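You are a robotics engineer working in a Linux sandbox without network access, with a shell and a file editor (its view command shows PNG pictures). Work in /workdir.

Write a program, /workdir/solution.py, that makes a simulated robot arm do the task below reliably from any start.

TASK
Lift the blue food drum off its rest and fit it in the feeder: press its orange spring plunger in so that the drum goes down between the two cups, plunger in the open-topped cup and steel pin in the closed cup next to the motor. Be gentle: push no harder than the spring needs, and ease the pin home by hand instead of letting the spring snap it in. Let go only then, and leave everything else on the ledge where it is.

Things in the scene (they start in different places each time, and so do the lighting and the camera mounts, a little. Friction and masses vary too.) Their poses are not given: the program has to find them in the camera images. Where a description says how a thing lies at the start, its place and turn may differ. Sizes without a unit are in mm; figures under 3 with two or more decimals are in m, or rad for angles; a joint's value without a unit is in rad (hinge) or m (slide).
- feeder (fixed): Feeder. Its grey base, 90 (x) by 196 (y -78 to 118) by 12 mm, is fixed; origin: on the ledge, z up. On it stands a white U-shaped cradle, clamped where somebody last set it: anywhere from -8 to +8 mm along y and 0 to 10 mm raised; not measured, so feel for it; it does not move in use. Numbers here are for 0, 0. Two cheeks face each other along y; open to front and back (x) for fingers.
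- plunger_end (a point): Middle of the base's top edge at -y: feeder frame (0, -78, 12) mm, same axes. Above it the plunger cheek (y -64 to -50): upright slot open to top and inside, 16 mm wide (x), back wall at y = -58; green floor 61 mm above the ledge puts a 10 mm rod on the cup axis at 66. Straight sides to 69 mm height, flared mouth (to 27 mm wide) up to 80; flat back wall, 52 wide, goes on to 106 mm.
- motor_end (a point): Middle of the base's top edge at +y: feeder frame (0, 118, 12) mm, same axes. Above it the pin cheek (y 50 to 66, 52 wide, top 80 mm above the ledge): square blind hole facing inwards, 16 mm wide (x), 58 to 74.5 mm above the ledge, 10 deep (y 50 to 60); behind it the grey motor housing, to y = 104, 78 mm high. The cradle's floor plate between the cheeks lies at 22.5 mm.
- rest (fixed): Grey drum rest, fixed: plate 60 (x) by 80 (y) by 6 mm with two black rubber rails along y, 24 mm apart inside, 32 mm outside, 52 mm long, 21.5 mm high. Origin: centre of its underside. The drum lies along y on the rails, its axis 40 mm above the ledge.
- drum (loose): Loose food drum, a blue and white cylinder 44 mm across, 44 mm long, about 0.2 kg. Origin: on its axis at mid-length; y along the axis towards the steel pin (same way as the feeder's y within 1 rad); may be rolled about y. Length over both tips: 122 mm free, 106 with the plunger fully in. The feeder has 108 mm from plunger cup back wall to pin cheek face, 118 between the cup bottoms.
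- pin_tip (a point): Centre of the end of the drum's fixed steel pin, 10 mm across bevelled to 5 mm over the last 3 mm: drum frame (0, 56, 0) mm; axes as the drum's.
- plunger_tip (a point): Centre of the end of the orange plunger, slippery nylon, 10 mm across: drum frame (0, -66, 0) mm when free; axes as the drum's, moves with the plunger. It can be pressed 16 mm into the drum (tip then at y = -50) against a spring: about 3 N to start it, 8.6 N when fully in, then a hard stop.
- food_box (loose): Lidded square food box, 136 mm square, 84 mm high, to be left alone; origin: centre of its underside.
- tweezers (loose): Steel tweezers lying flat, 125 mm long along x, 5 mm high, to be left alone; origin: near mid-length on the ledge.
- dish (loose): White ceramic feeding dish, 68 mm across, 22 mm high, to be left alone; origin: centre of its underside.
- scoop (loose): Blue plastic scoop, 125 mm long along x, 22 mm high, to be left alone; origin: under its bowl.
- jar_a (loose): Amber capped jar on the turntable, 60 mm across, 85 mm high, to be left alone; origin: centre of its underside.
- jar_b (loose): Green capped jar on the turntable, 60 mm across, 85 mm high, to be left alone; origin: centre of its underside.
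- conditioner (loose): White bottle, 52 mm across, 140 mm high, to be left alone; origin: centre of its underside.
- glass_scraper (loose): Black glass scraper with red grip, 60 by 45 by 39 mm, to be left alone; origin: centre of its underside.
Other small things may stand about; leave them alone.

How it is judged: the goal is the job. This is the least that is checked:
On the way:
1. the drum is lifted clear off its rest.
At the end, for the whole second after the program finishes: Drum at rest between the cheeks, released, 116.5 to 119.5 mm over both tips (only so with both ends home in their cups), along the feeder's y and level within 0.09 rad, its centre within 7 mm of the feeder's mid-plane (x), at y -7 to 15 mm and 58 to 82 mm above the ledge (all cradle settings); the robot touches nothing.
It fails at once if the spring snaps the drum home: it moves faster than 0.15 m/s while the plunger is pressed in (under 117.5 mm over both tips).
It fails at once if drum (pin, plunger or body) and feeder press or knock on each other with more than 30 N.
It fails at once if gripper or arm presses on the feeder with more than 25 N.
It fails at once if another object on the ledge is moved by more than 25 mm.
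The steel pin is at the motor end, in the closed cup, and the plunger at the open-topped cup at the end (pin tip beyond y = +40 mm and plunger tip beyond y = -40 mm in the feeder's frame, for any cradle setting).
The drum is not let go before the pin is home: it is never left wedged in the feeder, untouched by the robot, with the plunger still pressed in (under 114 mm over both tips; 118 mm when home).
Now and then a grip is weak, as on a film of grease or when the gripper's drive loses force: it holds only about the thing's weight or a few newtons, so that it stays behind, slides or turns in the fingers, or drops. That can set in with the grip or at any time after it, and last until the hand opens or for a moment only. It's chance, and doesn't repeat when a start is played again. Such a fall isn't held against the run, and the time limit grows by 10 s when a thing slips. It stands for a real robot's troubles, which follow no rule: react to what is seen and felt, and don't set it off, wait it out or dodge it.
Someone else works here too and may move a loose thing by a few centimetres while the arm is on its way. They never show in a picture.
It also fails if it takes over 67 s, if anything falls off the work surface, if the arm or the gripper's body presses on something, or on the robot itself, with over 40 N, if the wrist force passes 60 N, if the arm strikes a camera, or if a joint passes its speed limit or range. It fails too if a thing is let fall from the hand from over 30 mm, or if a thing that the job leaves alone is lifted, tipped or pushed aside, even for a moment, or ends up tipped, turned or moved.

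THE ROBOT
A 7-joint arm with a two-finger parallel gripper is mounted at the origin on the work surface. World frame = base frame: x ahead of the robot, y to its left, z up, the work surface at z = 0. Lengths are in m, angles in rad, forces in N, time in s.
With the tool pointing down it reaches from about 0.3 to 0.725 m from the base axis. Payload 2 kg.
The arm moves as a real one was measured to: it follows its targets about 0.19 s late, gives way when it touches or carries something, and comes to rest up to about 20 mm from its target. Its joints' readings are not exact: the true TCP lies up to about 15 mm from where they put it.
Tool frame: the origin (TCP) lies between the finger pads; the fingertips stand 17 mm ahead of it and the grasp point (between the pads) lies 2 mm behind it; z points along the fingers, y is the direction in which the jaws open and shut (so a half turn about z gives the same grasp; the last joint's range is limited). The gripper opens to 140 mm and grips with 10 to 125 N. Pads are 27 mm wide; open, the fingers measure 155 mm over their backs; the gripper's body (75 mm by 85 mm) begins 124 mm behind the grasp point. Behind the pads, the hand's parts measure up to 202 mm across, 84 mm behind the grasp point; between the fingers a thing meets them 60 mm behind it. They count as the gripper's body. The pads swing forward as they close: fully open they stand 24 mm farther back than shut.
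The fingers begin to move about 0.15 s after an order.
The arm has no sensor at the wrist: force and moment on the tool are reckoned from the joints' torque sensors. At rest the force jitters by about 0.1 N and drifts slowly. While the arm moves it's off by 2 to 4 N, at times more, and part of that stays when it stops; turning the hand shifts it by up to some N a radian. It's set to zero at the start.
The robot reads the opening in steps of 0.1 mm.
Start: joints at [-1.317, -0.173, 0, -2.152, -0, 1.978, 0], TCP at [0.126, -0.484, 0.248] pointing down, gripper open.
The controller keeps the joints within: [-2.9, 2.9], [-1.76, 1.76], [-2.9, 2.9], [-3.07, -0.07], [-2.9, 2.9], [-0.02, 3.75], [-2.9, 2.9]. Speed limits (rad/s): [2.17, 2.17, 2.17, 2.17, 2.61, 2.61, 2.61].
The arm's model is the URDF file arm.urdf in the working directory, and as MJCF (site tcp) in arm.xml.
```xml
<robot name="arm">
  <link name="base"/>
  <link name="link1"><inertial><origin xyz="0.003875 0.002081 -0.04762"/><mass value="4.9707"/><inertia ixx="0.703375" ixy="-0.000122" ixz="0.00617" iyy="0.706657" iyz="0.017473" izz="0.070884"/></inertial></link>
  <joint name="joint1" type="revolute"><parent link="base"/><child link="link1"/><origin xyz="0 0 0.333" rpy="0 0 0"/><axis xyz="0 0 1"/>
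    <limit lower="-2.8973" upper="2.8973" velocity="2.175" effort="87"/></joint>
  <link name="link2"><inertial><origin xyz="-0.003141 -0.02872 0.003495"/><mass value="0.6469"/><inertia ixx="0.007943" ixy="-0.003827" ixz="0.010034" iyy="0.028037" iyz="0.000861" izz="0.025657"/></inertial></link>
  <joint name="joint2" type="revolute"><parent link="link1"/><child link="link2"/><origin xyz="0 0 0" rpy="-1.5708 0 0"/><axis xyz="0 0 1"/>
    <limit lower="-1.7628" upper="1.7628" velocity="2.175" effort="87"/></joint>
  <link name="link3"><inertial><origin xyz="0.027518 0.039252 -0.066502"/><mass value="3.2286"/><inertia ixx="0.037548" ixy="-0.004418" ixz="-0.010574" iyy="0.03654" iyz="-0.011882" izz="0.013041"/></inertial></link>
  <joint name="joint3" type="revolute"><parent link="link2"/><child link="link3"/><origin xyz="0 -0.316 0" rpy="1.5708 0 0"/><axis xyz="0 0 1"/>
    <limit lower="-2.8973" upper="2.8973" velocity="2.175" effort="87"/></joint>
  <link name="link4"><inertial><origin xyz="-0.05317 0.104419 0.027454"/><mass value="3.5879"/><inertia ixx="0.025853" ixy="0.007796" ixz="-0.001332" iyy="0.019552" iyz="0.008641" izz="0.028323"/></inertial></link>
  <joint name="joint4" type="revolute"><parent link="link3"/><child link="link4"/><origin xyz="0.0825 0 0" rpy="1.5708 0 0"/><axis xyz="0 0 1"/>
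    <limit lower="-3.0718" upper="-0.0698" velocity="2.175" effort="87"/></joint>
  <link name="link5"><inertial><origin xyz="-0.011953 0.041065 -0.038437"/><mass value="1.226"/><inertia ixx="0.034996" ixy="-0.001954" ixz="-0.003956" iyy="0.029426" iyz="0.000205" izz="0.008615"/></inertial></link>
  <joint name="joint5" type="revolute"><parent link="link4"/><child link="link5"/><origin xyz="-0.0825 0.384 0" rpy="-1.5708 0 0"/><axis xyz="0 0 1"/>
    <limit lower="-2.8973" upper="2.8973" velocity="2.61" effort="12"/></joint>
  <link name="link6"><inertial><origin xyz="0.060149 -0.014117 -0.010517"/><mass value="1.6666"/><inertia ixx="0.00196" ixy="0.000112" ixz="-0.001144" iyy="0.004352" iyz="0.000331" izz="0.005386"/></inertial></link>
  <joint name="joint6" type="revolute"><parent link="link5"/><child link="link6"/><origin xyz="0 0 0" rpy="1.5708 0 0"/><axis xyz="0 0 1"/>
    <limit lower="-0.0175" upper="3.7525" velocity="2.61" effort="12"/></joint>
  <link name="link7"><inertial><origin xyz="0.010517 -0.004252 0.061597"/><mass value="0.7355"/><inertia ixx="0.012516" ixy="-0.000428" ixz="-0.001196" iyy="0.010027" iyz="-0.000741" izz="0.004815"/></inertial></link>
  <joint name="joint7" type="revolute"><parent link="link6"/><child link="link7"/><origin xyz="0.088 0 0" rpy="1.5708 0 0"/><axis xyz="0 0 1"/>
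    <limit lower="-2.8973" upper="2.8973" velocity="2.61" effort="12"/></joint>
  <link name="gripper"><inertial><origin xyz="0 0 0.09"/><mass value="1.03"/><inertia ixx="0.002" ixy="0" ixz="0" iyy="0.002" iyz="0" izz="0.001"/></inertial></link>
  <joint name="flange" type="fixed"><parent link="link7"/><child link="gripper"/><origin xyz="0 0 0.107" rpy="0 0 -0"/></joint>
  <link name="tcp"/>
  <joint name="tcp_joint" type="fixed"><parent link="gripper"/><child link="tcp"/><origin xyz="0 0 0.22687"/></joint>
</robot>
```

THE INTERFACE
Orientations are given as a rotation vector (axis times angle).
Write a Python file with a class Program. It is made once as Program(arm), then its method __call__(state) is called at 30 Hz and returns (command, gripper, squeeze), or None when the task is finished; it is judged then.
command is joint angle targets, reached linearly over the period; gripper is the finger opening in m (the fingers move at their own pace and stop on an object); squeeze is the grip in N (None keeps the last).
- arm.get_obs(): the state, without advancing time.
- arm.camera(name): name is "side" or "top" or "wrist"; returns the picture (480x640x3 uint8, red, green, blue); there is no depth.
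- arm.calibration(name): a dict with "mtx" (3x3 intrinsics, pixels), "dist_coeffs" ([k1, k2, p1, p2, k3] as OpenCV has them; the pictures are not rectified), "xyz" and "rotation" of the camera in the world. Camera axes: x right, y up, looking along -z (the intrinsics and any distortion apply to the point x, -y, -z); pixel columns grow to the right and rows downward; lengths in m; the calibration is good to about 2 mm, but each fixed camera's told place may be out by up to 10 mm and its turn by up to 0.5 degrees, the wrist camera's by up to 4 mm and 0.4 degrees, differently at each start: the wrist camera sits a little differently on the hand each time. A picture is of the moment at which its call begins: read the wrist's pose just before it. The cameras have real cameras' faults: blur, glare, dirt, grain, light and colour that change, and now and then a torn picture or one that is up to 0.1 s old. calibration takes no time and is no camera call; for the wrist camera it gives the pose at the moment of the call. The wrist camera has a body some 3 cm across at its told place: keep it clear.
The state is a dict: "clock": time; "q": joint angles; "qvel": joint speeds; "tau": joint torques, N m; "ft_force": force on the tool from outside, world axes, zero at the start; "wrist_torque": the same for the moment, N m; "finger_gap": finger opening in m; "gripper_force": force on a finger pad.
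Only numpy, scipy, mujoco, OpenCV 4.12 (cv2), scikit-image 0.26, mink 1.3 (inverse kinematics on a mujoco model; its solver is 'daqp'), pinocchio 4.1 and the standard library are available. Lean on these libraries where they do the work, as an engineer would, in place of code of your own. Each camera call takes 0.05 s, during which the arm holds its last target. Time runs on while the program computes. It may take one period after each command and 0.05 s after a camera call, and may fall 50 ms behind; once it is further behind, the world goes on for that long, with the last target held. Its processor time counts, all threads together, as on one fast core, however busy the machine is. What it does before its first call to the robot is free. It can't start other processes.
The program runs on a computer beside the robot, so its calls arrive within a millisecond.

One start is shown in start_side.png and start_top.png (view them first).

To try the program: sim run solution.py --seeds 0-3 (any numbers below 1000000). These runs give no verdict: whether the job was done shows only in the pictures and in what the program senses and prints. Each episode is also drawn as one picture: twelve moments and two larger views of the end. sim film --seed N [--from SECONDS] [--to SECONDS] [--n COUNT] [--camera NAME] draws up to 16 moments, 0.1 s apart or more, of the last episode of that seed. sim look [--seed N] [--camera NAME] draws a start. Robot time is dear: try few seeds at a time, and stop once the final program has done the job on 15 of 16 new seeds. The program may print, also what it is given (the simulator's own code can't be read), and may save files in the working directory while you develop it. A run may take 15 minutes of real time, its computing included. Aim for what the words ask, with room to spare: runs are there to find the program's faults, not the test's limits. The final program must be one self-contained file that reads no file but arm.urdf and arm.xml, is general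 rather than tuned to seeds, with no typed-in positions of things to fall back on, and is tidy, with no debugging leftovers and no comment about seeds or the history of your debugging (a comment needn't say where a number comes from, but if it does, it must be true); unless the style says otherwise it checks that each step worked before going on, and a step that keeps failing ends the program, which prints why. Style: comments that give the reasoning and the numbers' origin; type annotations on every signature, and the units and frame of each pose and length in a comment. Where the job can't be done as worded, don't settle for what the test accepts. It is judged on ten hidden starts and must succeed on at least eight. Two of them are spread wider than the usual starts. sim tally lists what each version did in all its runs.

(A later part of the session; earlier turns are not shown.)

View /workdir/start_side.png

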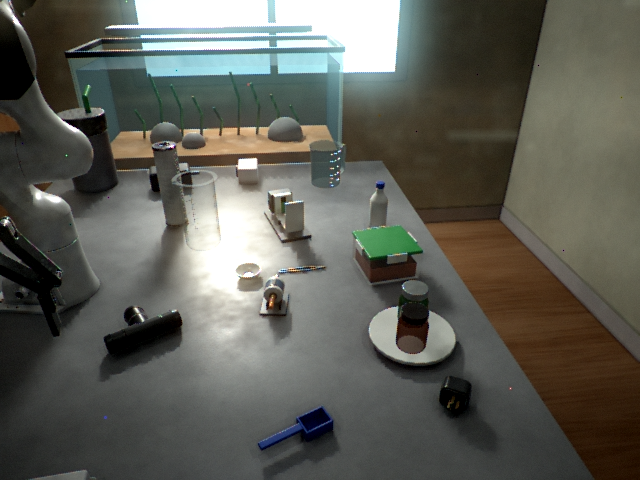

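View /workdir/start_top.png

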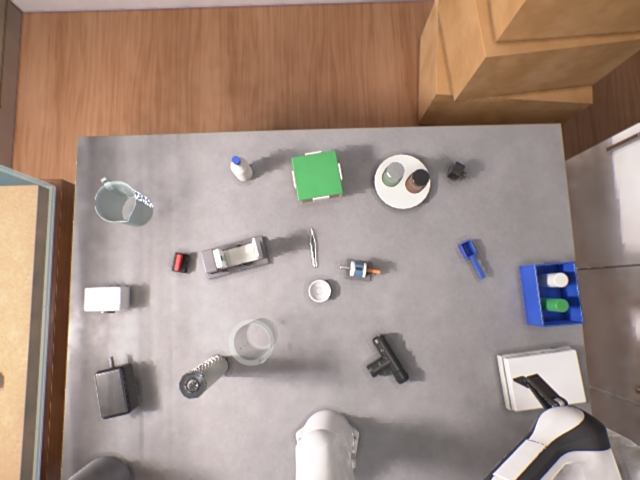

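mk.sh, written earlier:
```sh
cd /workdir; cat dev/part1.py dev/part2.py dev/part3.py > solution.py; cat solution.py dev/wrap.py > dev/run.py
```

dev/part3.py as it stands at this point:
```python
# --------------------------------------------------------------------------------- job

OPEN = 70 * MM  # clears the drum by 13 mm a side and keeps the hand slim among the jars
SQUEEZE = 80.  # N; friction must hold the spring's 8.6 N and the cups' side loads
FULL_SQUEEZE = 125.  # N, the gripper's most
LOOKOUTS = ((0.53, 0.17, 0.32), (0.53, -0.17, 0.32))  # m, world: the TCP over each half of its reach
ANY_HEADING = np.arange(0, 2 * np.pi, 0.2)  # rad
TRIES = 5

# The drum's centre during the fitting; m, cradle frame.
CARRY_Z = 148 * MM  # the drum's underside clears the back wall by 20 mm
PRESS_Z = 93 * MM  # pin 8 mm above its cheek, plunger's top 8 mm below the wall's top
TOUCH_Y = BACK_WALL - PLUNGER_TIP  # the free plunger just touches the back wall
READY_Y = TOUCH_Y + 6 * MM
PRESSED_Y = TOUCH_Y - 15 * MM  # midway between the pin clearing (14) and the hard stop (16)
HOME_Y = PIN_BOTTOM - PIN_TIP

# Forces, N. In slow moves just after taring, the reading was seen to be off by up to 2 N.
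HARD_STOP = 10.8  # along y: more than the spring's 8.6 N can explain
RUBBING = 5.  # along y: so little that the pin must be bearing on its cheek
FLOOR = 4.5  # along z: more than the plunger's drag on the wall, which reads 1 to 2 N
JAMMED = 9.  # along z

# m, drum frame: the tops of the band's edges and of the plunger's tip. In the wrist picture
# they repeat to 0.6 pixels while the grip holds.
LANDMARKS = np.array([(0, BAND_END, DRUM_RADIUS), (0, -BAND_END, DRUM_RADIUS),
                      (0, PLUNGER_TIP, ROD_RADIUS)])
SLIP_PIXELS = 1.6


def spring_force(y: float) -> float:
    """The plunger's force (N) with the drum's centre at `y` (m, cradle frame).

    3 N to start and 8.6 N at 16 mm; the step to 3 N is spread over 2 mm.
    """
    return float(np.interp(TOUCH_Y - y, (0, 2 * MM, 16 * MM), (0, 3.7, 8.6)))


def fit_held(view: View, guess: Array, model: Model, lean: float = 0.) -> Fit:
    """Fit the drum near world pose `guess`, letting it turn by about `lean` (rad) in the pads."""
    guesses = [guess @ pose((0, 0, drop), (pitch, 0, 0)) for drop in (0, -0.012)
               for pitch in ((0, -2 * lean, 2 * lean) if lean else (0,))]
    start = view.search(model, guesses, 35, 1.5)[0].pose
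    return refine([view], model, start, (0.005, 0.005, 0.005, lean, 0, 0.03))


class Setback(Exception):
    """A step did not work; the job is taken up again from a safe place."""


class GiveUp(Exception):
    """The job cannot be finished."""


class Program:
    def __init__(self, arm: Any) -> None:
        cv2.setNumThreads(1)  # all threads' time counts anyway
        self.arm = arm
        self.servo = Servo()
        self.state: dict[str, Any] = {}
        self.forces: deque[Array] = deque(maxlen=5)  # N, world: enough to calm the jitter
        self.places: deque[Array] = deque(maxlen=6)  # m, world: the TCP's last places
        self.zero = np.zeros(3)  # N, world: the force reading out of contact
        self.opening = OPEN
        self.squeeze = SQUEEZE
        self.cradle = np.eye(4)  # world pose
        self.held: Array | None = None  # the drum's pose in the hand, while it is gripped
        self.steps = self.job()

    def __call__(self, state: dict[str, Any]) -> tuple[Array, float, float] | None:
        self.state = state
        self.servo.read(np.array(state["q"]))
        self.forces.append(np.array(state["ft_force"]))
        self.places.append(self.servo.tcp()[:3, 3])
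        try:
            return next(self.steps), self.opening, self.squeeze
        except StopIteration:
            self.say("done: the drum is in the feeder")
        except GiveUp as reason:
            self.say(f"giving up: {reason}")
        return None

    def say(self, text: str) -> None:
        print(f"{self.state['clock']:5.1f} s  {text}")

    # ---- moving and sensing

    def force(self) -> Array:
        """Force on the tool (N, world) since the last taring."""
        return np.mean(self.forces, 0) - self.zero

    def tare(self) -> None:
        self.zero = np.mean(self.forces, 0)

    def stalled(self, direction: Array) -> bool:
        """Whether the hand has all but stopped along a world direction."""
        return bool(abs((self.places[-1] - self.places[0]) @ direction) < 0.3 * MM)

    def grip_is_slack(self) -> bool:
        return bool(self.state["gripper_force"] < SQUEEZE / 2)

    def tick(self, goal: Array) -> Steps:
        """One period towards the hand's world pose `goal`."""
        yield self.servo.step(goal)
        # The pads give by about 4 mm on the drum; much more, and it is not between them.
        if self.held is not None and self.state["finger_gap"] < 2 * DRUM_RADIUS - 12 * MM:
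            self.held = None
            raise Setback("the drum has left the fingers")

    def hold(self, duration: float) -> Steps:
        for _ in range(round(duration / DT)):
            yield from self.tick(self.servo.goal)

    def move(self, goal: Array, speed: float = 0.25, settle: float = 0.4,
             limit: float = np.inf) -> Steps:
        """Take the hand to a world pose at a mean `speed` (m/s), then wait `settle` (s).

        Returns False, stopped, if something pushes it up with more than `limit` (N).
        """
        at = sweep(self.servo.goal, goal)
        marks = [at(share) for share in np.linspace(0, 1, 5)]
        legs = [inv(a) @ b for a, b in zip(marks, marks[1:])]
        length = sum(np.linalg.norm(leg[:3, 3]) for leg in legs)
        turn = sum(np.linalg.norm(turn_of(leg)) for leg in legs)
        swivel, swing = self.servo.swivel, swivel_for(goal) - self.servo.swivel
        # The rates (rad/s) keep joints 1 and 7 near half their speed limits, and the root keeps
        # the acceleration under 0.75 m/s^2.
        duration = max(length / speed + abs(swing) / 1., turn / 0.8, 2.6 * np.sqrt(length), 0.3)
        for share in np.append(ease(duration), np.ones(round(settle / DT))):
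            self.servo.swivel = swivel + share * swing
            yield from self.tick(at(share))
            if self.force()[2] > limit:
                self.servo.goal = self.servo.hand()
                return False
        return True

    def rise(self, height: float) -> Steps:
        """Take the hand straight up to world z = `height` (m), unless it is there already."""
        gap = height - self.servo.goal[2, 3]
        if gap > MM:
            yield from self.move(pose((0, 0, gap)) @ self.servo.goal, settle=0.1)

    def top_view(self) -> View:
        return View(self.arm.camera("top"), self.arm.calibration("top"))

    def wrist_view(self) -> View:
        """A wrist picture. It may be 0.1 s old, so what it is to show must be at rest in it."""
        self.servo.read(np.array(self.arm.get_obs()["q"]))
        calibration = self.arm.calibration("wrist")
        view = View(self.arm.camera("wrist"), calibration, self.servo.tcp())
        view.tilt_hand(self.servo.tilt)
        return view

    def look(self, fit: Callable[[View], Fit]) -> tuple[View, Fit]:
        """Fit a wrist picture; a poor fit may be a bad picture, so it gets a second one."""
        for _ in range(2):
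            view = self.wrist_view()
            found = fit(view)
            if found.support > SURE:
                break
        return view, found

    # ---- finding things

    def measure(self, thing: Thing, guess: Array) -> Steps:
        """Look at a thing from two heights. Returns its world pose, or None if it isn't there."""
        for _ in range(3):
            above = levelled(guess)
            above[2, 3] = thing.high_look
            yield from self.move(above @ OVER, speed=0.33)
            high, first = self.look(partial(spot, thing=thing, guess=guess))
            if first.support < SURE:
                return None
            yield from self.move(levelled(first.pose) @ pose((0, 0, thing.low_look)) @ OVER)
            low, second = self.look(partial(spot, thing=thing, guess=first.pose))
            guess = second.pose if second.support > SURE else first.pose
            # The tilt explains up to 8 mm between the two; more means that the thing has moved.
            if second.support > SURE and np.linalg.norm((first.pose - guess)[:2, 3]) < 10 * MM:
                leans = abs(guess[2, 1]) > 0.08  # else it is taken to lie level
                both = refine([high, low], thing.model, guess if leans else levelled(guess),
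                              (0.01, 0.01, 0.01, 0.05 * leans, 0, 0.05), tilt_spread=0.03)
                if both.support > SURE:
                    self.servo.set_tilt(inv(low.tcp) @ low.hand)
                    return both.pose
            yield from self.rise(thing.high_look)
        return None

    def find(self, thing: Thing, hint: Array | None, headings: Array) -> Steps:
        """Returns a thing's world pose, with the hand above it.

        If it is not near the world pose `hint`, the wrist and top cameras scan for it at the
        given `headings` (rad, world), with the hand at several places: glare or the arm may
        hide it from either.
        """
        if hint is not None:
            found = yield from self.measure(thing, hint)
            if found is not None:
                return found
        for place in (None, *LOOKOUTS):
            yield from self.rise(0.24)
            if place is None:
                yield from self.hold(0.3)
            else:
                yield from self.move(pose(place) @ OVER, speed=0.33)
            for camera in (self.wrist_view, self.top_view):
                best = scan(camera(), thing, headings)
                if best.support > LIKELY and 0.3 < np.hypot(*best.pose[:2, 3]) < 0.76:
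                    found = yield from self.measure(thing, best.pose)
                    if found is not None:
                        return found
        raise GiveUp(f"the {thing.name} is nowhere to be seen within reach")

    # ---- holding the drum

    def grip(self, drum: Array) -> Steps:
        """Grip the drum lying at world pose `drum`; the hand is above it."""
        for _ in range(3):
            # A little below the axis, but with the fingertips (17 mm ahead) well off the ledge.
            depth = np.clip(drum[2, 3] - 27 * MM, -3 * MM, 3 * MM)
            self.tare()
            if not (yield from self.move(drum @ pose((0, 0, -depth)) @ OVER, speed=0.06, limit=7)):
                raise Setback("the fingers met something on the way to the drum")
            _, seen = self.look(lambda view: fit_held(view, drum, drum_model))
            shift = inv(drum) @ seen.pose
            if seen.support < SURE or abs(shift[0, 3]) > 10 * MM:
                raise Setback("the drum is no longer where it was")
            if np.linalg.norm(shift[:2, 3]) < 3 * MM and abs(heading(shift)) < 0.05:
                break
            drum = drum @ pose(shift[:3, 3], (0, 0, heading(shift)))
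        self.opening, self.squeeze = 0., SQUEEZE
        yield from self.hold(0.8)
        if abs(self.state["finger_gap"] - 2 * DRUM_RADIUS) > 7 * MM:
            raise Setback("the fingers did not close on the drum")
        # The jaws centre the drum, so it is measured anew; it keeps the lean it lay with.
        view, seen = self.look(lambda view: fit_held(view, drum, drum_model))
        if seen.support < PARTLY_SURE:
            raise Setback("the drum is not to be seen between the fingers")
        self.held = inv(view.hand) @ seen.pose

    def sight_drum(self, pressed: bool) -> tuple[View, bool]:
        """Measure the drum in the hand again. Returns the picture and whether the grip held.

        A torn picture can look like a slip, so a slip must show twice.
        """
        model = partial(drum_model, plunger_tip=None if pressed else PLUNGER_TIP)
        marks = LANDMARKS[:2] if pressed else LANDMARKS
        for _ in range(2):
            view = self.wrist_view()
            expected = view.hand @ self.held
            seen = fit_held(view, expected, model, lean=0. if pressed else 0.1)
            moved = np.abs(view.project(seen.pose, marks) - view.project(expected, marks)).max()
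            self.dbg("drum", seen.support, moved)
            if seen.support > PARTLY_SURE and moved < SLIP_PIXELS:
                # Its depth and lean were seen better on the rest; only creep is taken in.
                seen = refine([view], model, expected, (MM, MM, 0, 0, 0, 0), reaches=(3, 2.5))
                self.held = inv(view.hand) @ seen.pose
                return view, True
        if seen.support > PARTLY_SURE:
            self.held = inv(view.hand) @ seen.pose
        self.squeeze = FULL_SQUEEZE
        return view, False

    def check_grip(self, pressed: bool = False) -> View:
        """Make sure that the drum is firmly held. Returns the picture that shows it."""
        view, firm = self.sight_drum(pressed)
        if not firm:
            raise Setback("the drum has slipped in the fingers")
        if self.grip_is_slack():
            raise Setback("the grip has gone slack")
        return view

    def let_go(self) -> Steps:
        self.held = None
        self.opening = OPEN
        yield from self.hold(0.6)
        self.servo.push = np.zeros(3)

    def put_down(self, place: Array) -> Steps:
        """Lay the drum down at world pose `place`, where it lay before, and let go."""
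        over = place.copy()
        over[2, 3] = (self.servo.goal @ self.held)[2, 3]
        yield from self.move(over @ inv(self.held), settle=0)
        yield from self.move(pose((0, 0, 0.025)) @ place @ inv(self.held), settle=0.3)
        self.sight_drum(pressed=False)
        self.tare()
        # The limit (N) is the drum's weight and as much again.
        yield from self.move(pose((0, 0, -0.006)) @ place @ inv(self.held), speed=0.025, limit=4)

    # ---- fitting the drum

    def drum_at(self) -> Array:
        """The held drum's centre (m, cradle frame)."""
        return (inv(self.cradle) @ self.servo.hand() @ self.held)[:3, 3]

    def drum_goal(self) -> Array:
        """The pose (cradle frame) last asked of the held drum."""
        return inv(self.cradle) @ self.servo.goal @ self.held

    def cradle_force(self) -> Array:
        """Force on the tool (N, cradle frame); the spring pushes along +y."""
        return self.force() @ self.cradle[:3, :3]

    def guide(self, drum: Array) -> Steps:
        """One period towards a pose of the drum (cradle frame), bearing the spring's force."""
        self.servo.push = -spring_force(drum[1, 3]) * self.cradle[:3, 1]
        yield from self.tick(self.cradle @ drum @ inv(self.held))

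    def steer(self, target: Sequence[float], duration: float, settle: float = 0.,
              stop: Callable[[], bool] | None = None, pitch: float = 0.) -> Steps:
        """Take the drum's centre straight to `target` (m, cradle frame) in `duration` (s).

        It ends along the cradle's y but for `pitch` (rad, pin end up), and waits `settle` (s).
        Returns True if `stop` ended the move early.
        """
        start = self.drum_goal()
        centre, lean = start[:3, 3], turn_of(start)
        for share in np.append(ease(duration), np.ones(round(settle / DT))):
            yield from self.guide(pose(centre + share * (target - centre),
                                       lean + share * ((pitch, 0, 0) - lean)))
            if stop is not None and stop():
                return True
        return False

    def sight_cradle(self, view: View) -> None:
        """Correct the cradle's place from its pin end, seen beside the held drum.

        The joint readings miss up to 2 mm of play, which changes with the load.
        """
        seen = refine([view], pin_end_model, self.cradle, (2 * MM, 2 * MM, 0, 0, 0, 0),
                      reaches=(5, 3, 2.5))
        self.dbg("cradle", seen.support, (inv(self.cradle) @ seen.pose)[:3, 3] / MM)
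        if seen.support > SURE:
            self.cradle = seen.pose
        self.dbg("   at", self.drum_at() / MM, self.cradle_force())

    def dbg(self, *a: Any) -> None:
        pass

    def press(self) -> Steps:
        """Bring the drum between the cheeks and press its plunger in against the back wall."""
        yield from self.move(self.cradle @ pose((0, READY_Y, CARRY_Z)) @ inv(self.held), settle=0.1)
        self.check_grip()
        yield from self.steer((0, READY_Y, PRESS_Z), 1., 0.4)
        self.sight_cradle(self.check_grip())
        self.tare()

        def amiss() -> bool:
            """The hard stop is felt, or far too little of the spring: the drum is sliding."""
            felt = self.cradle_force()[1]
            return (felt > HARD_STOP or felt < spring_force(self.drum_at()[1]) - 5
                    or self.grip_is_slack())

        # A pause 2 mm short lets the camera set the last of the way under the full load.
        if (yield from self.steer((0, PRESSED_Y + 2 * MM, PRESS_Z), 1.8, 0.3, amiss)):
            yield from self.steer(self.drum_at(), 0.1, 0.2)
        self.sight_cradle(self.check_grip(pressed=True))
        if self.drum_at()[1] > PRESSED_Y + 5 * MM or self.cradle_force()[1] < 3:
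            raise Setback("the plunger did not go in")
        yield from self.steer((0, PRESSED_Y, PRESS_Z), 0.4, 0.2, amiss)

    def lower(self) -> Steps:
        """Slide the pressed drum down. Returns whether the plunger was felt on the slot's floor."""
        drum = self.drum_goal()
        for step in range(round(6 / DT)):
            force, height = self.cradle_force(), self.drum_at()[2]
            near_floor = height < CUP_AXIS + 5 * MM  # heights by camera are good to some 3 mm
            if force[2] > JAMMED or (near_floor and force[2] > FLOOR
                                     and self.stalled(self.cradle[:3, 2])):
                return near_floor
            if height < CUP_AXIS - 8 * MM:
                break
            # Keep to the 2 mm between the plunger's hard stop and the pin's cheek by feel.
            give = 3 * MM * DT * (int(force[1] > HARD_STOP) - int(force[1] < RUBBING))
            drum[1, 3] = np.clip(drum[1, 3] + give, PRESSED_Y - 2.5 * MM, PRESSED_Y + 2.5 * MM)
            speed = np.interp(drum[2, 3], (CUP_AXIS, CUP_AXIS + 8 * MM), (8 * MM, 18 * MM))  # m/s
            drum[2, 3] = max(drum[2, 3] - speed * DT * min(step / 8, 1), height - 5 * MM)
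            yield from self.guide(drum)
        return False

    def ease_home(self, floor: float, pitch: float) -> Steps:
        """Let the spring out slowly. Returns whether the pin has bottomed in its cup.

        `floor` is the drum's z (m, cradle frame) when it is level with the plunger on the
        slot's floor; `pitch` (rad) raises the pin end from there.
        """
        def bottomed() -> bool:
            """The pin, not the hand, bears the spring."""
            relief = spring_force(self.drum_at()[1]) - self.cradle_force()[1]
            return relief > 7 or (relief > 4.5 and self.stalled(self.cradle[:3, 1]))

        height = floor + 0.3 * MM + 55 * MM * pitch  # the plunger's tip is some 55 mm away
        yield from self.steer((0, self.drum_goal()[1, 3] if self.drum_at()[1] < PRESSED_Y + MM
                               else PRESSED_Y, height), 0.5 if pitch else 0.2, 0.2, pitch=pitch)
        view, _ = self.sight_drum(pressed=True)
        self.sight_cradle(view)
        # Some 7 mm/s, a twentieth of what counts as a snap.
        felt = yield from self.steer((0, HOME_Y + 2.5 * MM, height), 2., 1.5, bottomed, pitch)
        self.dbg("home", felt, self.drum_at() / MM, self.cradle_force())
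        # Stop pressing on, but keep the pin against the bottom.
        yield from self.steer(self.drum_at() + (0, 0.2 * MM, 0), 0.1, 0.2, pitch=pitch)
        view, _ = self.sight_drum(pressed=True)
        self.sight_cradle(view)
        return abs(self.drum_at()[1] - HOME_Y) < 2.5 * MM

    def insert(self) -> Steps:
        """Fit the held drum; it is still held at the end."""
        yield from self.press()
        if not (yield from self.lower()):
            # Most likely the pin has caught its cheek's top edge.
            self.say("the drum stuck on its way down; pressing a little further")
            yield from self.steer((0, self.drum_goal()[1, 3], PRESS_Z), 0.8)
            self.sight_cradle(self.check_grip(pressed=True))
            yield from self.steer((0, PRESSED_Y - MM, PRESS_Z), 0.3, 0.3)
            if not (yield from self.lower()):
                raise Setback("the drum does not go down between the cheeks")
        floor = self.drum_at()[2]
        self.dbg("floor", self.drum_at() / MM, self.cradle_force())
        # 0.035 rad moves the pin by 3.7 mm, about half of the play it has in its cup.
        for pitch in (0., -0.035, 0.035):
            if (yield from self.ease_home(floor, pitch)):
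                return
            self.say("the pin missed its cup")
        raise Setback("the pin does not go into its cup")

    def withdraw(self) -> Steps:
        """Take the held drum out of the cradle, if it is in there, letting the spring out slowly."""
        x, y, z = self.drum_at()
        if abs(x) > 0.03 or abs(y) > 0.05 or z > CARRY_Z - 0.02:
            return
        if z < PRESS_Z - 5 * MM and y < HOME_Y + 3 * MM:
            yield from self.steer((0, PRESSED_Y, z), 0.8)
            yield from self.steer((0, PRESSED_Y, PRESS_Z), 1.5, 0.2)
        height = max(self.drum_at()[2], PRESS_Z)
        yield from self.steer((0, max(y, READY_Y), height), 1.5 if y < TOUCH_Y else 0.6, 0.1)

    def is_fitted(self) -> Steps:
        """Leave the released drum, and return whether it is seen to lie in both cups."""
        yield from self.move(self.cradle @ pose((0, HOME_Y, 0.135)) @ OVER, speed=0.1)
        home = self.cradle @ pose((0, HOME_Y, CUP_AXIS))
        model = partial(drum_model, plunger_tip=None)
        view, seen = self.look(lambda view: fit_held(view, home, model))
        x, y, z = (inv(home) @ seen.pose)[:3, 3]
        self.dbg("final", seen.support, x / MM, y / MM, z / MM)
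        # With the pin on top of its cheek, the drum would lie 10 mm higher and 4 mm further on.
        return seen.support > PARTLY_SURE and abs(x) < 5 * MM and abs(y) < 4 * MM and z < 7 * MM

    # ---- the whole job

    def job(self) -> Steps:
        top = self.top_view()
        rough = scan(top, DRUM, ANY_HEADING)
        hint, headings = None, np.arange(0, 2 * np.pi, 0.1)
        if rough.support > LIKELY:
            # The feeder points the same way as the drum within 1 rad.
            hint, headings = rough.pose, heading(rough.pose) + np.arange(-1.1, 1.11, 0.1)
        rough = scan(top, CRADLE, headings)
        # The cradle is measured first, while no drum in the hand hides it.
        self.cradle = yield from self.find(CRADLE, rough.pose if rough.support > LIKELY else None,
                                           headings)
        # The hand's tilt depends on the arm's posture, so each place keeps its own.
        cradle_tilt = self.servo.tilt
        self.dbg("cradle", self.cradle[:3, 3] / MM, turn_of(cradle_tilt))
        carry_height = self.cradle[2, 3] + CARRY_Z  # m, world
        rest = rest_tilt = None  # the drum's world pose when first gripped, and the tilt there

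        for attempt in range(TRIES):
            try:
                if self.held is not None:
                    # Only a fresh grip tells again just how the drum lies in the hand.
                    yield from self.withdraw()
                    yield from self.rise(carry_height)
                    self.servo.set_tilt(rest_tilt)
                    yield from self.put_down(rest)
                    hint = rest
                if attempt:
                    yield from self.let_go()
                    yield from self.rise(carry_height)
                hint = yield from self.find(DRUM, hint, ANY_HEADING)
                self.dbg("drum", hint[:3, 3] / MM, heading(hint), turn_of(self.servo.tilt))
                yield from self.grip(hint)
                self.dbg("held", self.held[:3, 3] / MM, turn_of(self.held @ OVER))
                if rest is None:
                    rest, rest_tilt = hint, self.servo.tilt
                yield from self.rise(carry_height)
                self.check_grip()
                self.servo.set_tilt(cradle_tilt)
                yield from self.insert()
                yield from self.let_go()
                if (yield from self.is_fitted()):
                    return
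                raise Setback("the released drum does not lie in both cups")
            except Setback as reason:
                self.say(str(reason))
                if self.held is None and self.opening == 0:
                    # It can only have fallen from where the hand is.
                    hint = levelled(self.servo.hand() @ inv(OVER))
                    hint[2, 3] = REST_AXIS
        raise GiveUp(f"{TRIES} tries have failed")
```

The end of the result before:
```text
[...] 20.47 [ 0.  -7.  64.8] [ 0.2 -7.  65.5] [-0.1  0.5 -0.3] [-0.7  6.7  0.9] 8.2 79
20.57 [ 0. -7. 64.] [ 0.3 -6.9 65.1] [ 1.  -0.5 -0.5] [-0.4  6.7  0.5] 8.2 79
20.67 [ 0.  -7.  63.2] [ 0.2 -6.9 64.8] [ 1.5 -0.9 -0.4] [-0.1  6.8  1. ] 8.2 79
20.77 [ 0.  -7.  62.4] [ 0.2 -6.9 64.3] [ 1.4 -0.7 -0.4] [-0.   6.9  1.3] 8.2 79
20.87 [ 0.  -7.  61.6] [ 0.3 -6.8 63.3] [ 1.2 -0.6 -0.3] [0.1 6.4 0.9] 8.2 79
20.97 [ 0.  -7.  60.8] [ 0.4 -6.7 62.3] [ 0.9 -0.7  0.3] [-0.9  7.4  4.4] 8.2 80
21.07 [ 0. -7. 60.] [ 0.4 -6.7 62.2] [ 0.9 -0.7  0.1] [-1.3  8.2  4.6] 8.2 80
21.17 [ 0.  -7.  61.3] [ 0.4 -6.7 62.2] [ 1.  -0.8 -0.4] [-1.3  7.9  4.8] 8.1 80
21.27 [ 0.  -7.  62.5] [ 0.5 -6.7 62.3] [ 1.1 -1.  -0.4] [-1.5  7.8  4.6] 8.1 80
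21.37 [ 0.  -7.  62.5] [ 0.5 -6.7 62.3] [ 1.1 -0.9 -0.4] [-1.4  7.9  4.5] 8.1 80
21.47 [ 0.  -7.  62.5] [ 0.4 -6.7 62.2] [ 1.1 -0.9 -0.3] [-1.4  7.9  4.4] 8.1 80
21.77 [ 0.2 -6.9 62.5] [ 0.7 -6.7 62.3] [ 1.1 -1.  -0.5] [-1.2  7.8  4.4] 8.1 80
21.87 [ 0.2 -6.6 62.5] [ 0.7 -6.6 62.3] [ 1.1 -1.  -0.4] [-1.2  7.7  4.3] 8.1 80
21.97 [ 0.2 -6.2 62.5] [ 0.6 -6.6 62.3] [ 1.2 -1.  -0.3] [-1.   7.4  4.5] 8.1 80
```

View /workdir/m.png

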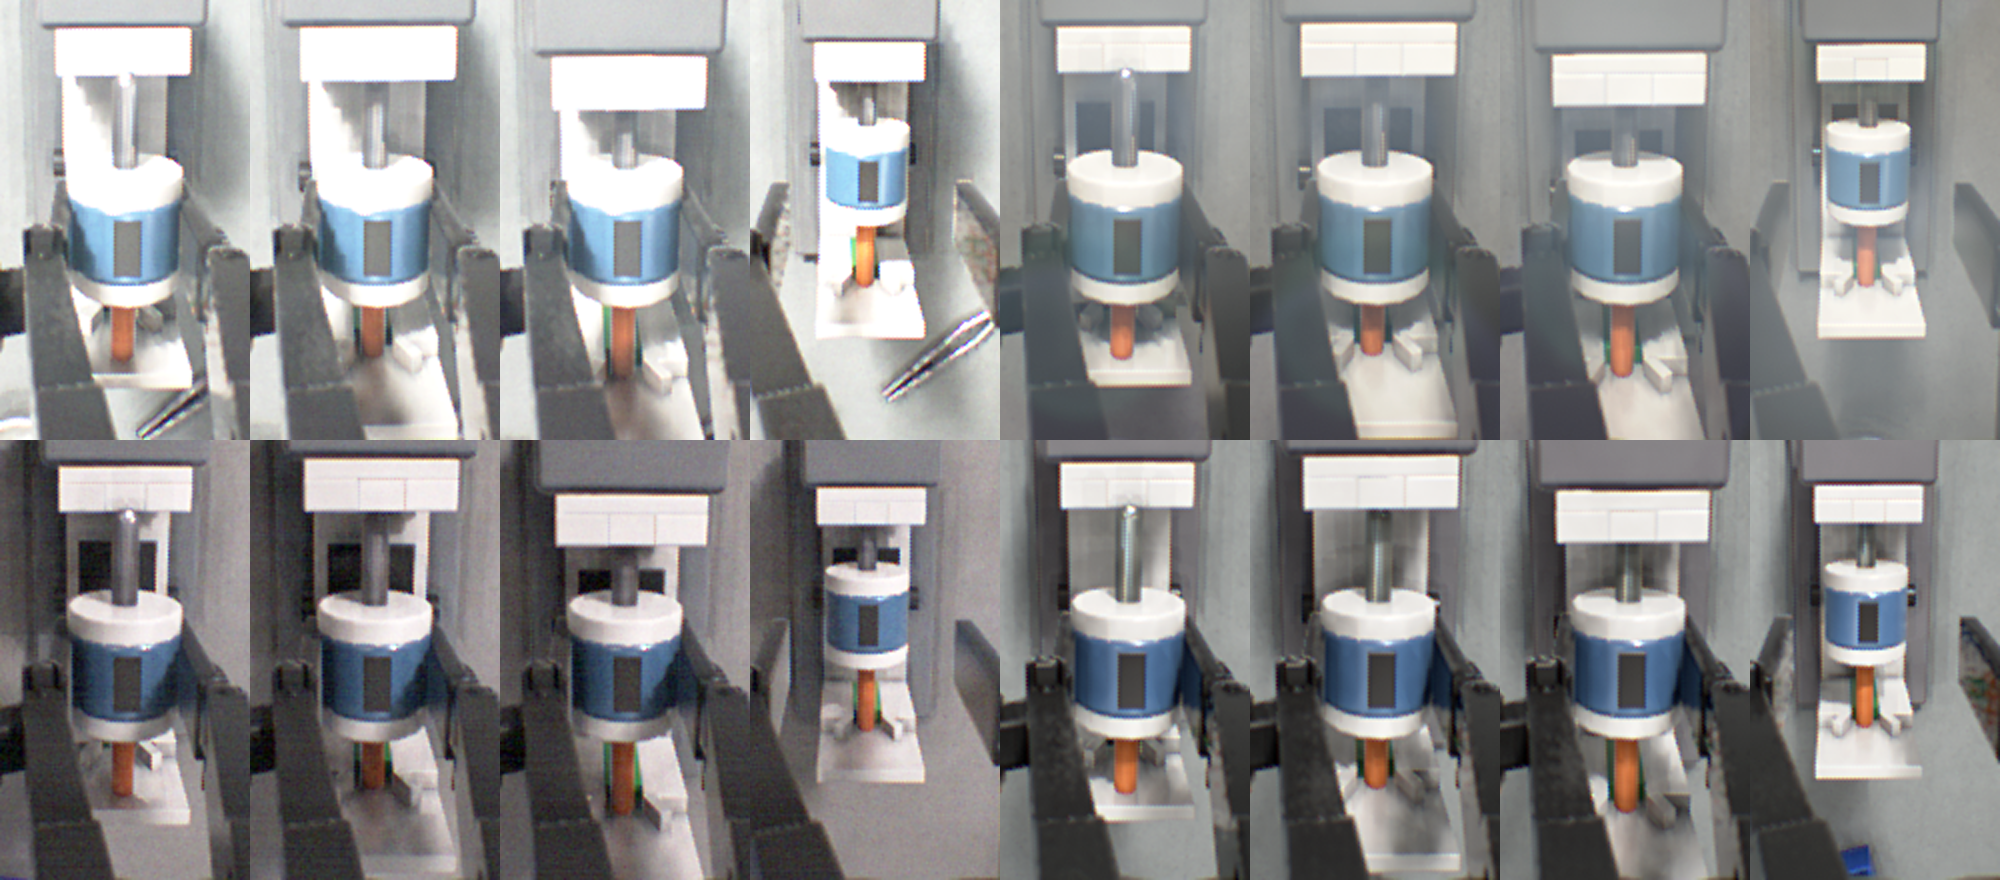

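```bash
cd /workdir; python - <<'E'
s=open('dev/part3.py').read()
def rep(a,b):
    global s
    assert s.count(a)==1,(s.count(a),a); s=s.replace(a,b)
rep("they repeat to 0.6 pixels while the grip holds.","they mostly repeat to about a pixel while the grip holds.")
rep("SLIP_PIXELS = 1.6","SLIP_PIXELS = 2.")
rep("FLOOR = 4.5  # along z: more than the plunger's drag on the wall, which reads 1 to 2 N","FLOOR = 4.5  # along z: more than the plunger's drag on the wall, which reads up to 4 N")
rep('''        """Whether the hand has all but stopped along a world direction."""
        return bool(abs((self.places[-1] - self.places[0]) @ direction) < 0.3 * MM)''','''        """Whether the hand has all but stopped along a world direction.

        The readings creep on against a stop as the joints' play is taken up; 0.6 mm in these
        five periods is half the slowest speed asked for.
        """
        return bool(abs((self.places[-1] - self.places[0]) @ direction) < 0.6 * MM)''')
rep("FULL_SQUEEZE","NARROW = 58 * MM  # for a fallen drum, which may lie close to other things\nFULL_SQUEEZE") if False else None
s=s.replace("SQUEEZE = 80.","NARROW = 58 * MM  # for a drum on the bare ledge, which may have rolled up to other things\nSQUEEZE = 80.",1)
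rep('''            yield from self.move(levelled(first.pose) @ pose((0, 0, thing.low_look)) @ OVER)
''','''            self.tare()
            yield from self.move(levelled(first.pose) @ pose((0, 0, thing.low_look)) @ OVER,
                                 speed=0.12, limit=10)
''')
rep('''        for _ in range(3):
            # A little below''','''        self.opening = NARROW if drum[2, 3] < (REST_AXIS + DRUM_RADIUS) / 2 else OPEN
        for _ in range(3):
            # A little below''')
rep('''            self.tare()
            if not (yield from self.move(drum @ pose((0, 0, -depth)) @ OVER, speed=0.06, limit=7)):
                raise Setback("the fingers met something on the way to the drum")
''','''            goal = drum @ pose((0, 0, -depth)) @ OVER
            self.tare()
            if not (yield from self.move(goal, speed=0.06, limit=7)):
                # A fingertip is on something; that will do if the pads reach past the axis.
                if self.servo.hand()[2, 3] > drum[2, 3] + 8 * MM:
                    raise Setback("the fingers met something on the way to the drum")
                yield from self.move(pose((0, 0, 2 * MM)) @ self.servo.goal)
''')
rep('''        yield from self.steer((0, PRESSED_Y, PRESS_Z), 0.4, 0.2, amiss)
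''','''        if (yield from self.steer((0, PRESSED_Y, PRESS_Z), 0.4, 0.2, amiss)):
            self.check_grip(pressed=True)
''')
rep("near_floor = height < CUP_AXIS + 5 * MM  # heights by camera are good to some 3 mm","near_floor = height < CUP_AXIS + 4 * MM  # the floor was felt at 62 to 64 mm, as read")
rep("if height < CUP_AXIS - 8 * MM:","if height < CUP_AXIS - 11 * MM:")
a=s.index("    def ease_home"); b=s.index("    def insert")
s=s[:a]+'''    def ease_home(self, height: float, pitch: float) -> Steps:
        """Let the spring out slowly. Returns whether the pin has bottomed in its cup.

        The drum's centre stays at z = `height` (m, cradle frame), its pin end raised by
        `pitch` (rad).
        """
        def bottomed() -> bool:
            """The pin, not the hand, bears the spring."""
            relief = spring_force(self.drum_at()[1]) - self.cradle_force()[1]
            return relief > 7 or (relief > 4.5 and self.stalled(self.cradle[:3, 1]))

        # Some 7 mm/s, a twentieth of what counts as a snap. It aims past home, to feel the end.
        felt = yield from self.steer((0, HOME_Y + 2.5 * MM, height), 2., 1.5, bottomed, pitch)
        self.dbg("home", felt, self.drum_at() / MM, self.cradle_force())
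        # Stop pressing on, but keep the pin against the bottom.
        yield from self.steer(self.drum_at() + (0, 0.2 * MM, 0), 0.1, 0.2, pitch=pitch)
        self.sight_cradle(self.sight_drum(pressed=True)[0])
        return abs(self.drum_at()[1] - HOME_Y) < 3 * MM

'''+s[b:]
a=s.index("        floor = self.drum_at()[2]"); b=s.index("    def withdraw")
s=s[:a]+'''        self.dbg("floor", self.drum_at() / MM, self.cradle_force())
        # 1 mm up takes the load off the floor; the pin has 3 mm to spare either way.
        yield from self.steer((0, self.drum_goal()[1, 3], self.drum_at()[2] + MM), 0.2, 0.3)
        # Even if the drum has slipped, it cannot be gripped anew now: on is the only way.
        self.sight_cradle(self.sight_drum(pressed=True)[0])
        level = self.drum_goal()[2, 3]
        # Turned about the plunger's tip, 51 mm off, 0.035 rad moves the pin by 3.7 mm.
        for pitch in (0., -0.035, 0.035):
            height = level + (PRESSED_Y - BACK_WALL) * pitch
            if pitch:
                self.say("the pin missed its cup; trying at another height")
                yield from self.steer((0, PRESSED_Y, height), 0.8, 0.2, pitch=pitch)
            if (yield from self.ease_home(height, pitch)):
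                return
        raise Setback("the pin does not go into its cup")

'''+s[b:]
a=s.index("    def withdraw"); b=s.index("    # ---- the whole job")
s=s[:a]+'''    def withdraw(self) -> Steps:
        """Take the held drum out of the cups, if it is in them, letting the spring out slowly."""
        x, y, z = self.drum_at()
        if (abs(x) > 0.015 or abs(y) > 0.04 or z > PRESS_Z + 0.02
                or abs(heading(self.drum_goal())) > 0.2):
            return
        if z < PRESS_Z - 5 * MM and y < TOUCH_Y - MM:
            yield from self.steer((0, PRESSED_Y, z), 1., 0.2)
            yield from self.steer((0, PRESSED_Y, PRESS_Z), 1.5, 0.2)
            y = PRESSED_Y
        yield from self.steer((0, max(y, READY_Y), max(z, PRESS_Z)),
                              1.5 if y < TOUCH_Y else 0.6, 0.1)

    def is_home(self, drum: Array) -> bool:
        """Whether a drum at this world pose lies in both cups.

        With the pin on top of its cheek it would lie 10 mm higher and 4 mm further on; wedged
        short of the cup, 10 mm further back.
        """
        seen = inv(self.cradle) @ drum
        off = seen[:3, 3] - (0, HOME_Y, CUP_AXIS)
        self.dbg("final", off / MM)
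        return bool(np.all(abs(off) < (5 * MM, 4 * MM, 6 * MM)) and abs(heading(seen)) < 0.09)

    def back_off(self) -> Steps:
        """Raise the open hand from the cradle. Returns whether the drum is seen to be home."""
        yield from self.move(self.cradle @ pose((0, HOME_Y, 0.135)) @ OVER, speed=0.1)
        model = partial(drum_model, plunger_tip=BACK_WALL - HOME_Y)
        home = self.cradle @ pose((0, HOME_Y, CUP_AXIS))
        _, seen = self.look(lambda view: fit_held(view, home, model))
        return seen.support > PARTLY_SURE and self.is_home(seen.pose)

'''+s[b:]
rep('''                yield from self.grip(hint)
''','''                if self.is_home(hint):
                    return
                yield from self.grip(hint)
''')
rep('''                yield from self.rise(carry_height)
                self.check_grip()
''','''                yield from self.withdraw()  # in case it fell into the cradle
                yield from self.rise(carry_height)
                self.check_grip()
''')
rep('''                if (yield from self.is_fitted()):
                    return
                raise Setback("the released drum does not lie in both cups")''','''                if (yield from self.back_off()):
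                    return
                hint = self.cradle @ pose((0, HOME_Y, CUP_AXIS))
                raise Setback("the released drum is not seen to lie in both cups")''')
s=s.replace("fit_held","fit_drum")
open('dev/part3.py','w').write(s)
E
sh dev/mk.sh; sim run dev/run.py --seeds 11,9,6,29 | grep -v -e ' drum 0\.' -e 'drawn'
```

```text
seed 11: ran (37.0 s, 2.42 s of it while the program computed)
  peaks (forces smoothed over 0.04 s; joint_speed as a share of its limit): {'wrist_N': 8.93, 'joint_speed': 0.46}
  printed:
    7.7 cradle [453.241 265.791   1.981] [-0.027 -0.024  0.   ]
    11.3 drum [ 510.475 -204.452   39.388] -0.30 [-0.001 -0.031  0.   ]
    11.3 final [ 196.335 -435.112  -28.593]
    14.0 held [ 1.567 -0.686 -2.431] [0.001 0.    0.001]
     14.6 s  the drum has left the fingers
    18.2 drum [ 510.252 -204.721   39.007] -0.30 [ 0.    -0.035  0.   ]
    18.2 final [ 196.204 -435.436  -28.974]
    20.8 held [ 0.668 -0.599 -2.749] [ 0.     0.    -0.002]
    25.4 cradle 0.91 [0.781 0.545 0.   ]
    25.4    at [-0.717 13.431 92.483] [ 0.118 -1.56  -1.776]
    27.6 cradle 1.00 [-0.827 -0.641  0.   ]
    27.6    at [ 0.042 -4.729 92.535] [-1.438  8.926 -1.405]
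    30.8 floor [ 0.474 -6.636 63.061] [-0.199  9.869  4.75 ]
    31.3 cradle 1.00 [-0.246  0.014  0.   ]
    31.3    at [ 0.696 -6.581 63.261] [-0.533  9.231  4.159]
    33.4 home True [ 0.342  3.797 63.89 ] [ 0.976 -0.298  1.981]
    33.7 cradle 0.97 [0.552 0.234 0.   ]
    33.7    at [-0.393  3.311 63.608] [1.428 0.633 2.138]
    35.6 final [-0.468 -0.52  -3.259]
     35.6 s  done: the drum is in the feeder
    log 20784
seed 9: ran (26.71 s, 1.51 s of it while the program computed)
  peaks (forces smoothed over 0.04 s; joint_speed as a share of its limit): {'wrist_N': 8.52, 'joint_speed': 0.4}
  printed:
    4.8 cradle [ 623.564 -128.084   12.866] [ 0.004 -0.029 -0.   ]
    8.3 drum [513.443 277.924  41.014] 0.28 [-0.018 -0.027 -0.   ]
    8.3 final [-20.753 416.164 -37.852]
    10.9 held [ 0.343 -1.155 -1.739] [-0.001  0.001 -0.001]
    15.3 cradle 0.91 [ 1.61  -0.042  0.   ]
    15.3    at [-1.823 14.276 92.582] [ 1.395  0.533 -0.723]
    17.4 cradle 1.00 [-0.707 -0.688  0.   ]
    17.4    at [ 0.217 -5.092 92.689] [-1.927  6.784 -1.695]
    20.8 floor [ 0.175 -6.904 62.476] [-1.719  6.86   4.69 ]
    21.3 cradle 1.00 [-0.087 -0.127  0.   ]
    21.3    at [ 0.292 -6.54  62.549] [-2.358  7.027  4.357]
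    23.1 home True [ 0.202  3.361 63.081] [-0.199 -0.134  0.562]
    23.4 cradle 1.00 [0.365 0.602 0.   ]
    23.4    at [-0.596  2.435 63.155] [ 0.655  0.251 -0.235]
    25.4 final [-1.243 -0.092 -3.35 ]
     25.4 s  done: the drum is in the feeder
    log 28902
seed 6: ran (27.23 s, 1.3 s of it while the program computed)
  peaks (forces smoothed over 0.04 s; joint_speed as a share of its limit): {'wrist_N': 9.21, 'joint_speed': 0.44}
  printed:
    5.2 cradle [570.751 200.793  13.608] [-0.015 -0.025  0.   ]
    8.6 drum [ 645.995 -198.456   44.499] -0.23 [ 0.005 -0.036  0.   ]
    8.6 final [ 100.887 -397.553  -35.109]
    11.2 held [ 0.624  0.039 -3.261] [-0.     0.    -0.002]
    15.6 cradle 0.94 [1.219 1.183 0.   ]
    15.6    at [-1.792 13.09  92.254] [ 0.722 -0.234 -1.789]
    17.7 cradle 1.00 [-0.819 -0.758  0.   ]
    17.7    at [ 0.748 -4.637 92.626] [-0.473  8.273 -2.972]
    21.1 floor [ 0.155 -6.71  63.805] [-1.67   7.3    4.514]
    21.6 cradle 1.00 [-0.026  0.148  0.   ]
    21.6    at [ 0.556 -6.447 63.933] [-2.546  7.711  5.464]
    23.6 home True [ 0.303  4.088 64.689] [ 0.102 -0.226  2.308]
    23.9 cradle 1.00 [0.473 0.405 0.   ]
    23.9    at [ 0.03   3.498 64.646] [0.014 0.376 1.805]
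    25.8 final [-0.611 -0.147 -2.012]
     25.8 s  done: the drum is in the feeder
    log 51355
seed 29: ran (28.04 s, 1.11 s of it while the program computed)
  peaks (forces smoothed over 0.04 s; joint_speed as a share of its limit): {'wrist_N': 8.87, 'joint_speed': 0.5}
  printed:
    5.2 cradle [409.555 244.382  10.645] [-0.02 -0.02  0.  ]
    8.9 drum [ 625.522 -263.621   41.909] 0.01 [ 0.011 -0.03   0.   ]
    8.9 final [ 282.546 -478.21   -34.736]
    11.4 held [ 0.916  0.604 -3.653] [-0.002 -0.001 -0.003]
    16.4 cradle 0.91 [0.946 1.167 0.   ]
    16.4    at [-1.314 12.901 92.049] [-0.253 -0.989 -2.006]
    18.5 cradle 1.00 [-0.877 -0.549  0.   ]
    18.5    at [ 0.483 -4.79  92.796] [-1.34   7.292 -2.233]
    22.0 floor [ 0.332 -6.687 61.915] [-0.382  7.907  4.627]
    22.5 cradle 1.00 [-0.267  0.053  0.   ]
    22.5    at [ 0.976 -6.409 62.026] [-0.797  7.743  5.353]
    24.5 home True [ 0.399  3.744 62.682] [ 1.987 -0.315  1.919]
    24.8 cradle 0.88 [0.655 0.448 0.   ]
    24.8    at [-0.371  3.029 62.517] [ 1.952 -0.551  1.928]
    26.6 final [-1.293 -1.047 -2.946]
     26.6 s  done: the drum is in the feeder
    log 53780
4 run
```

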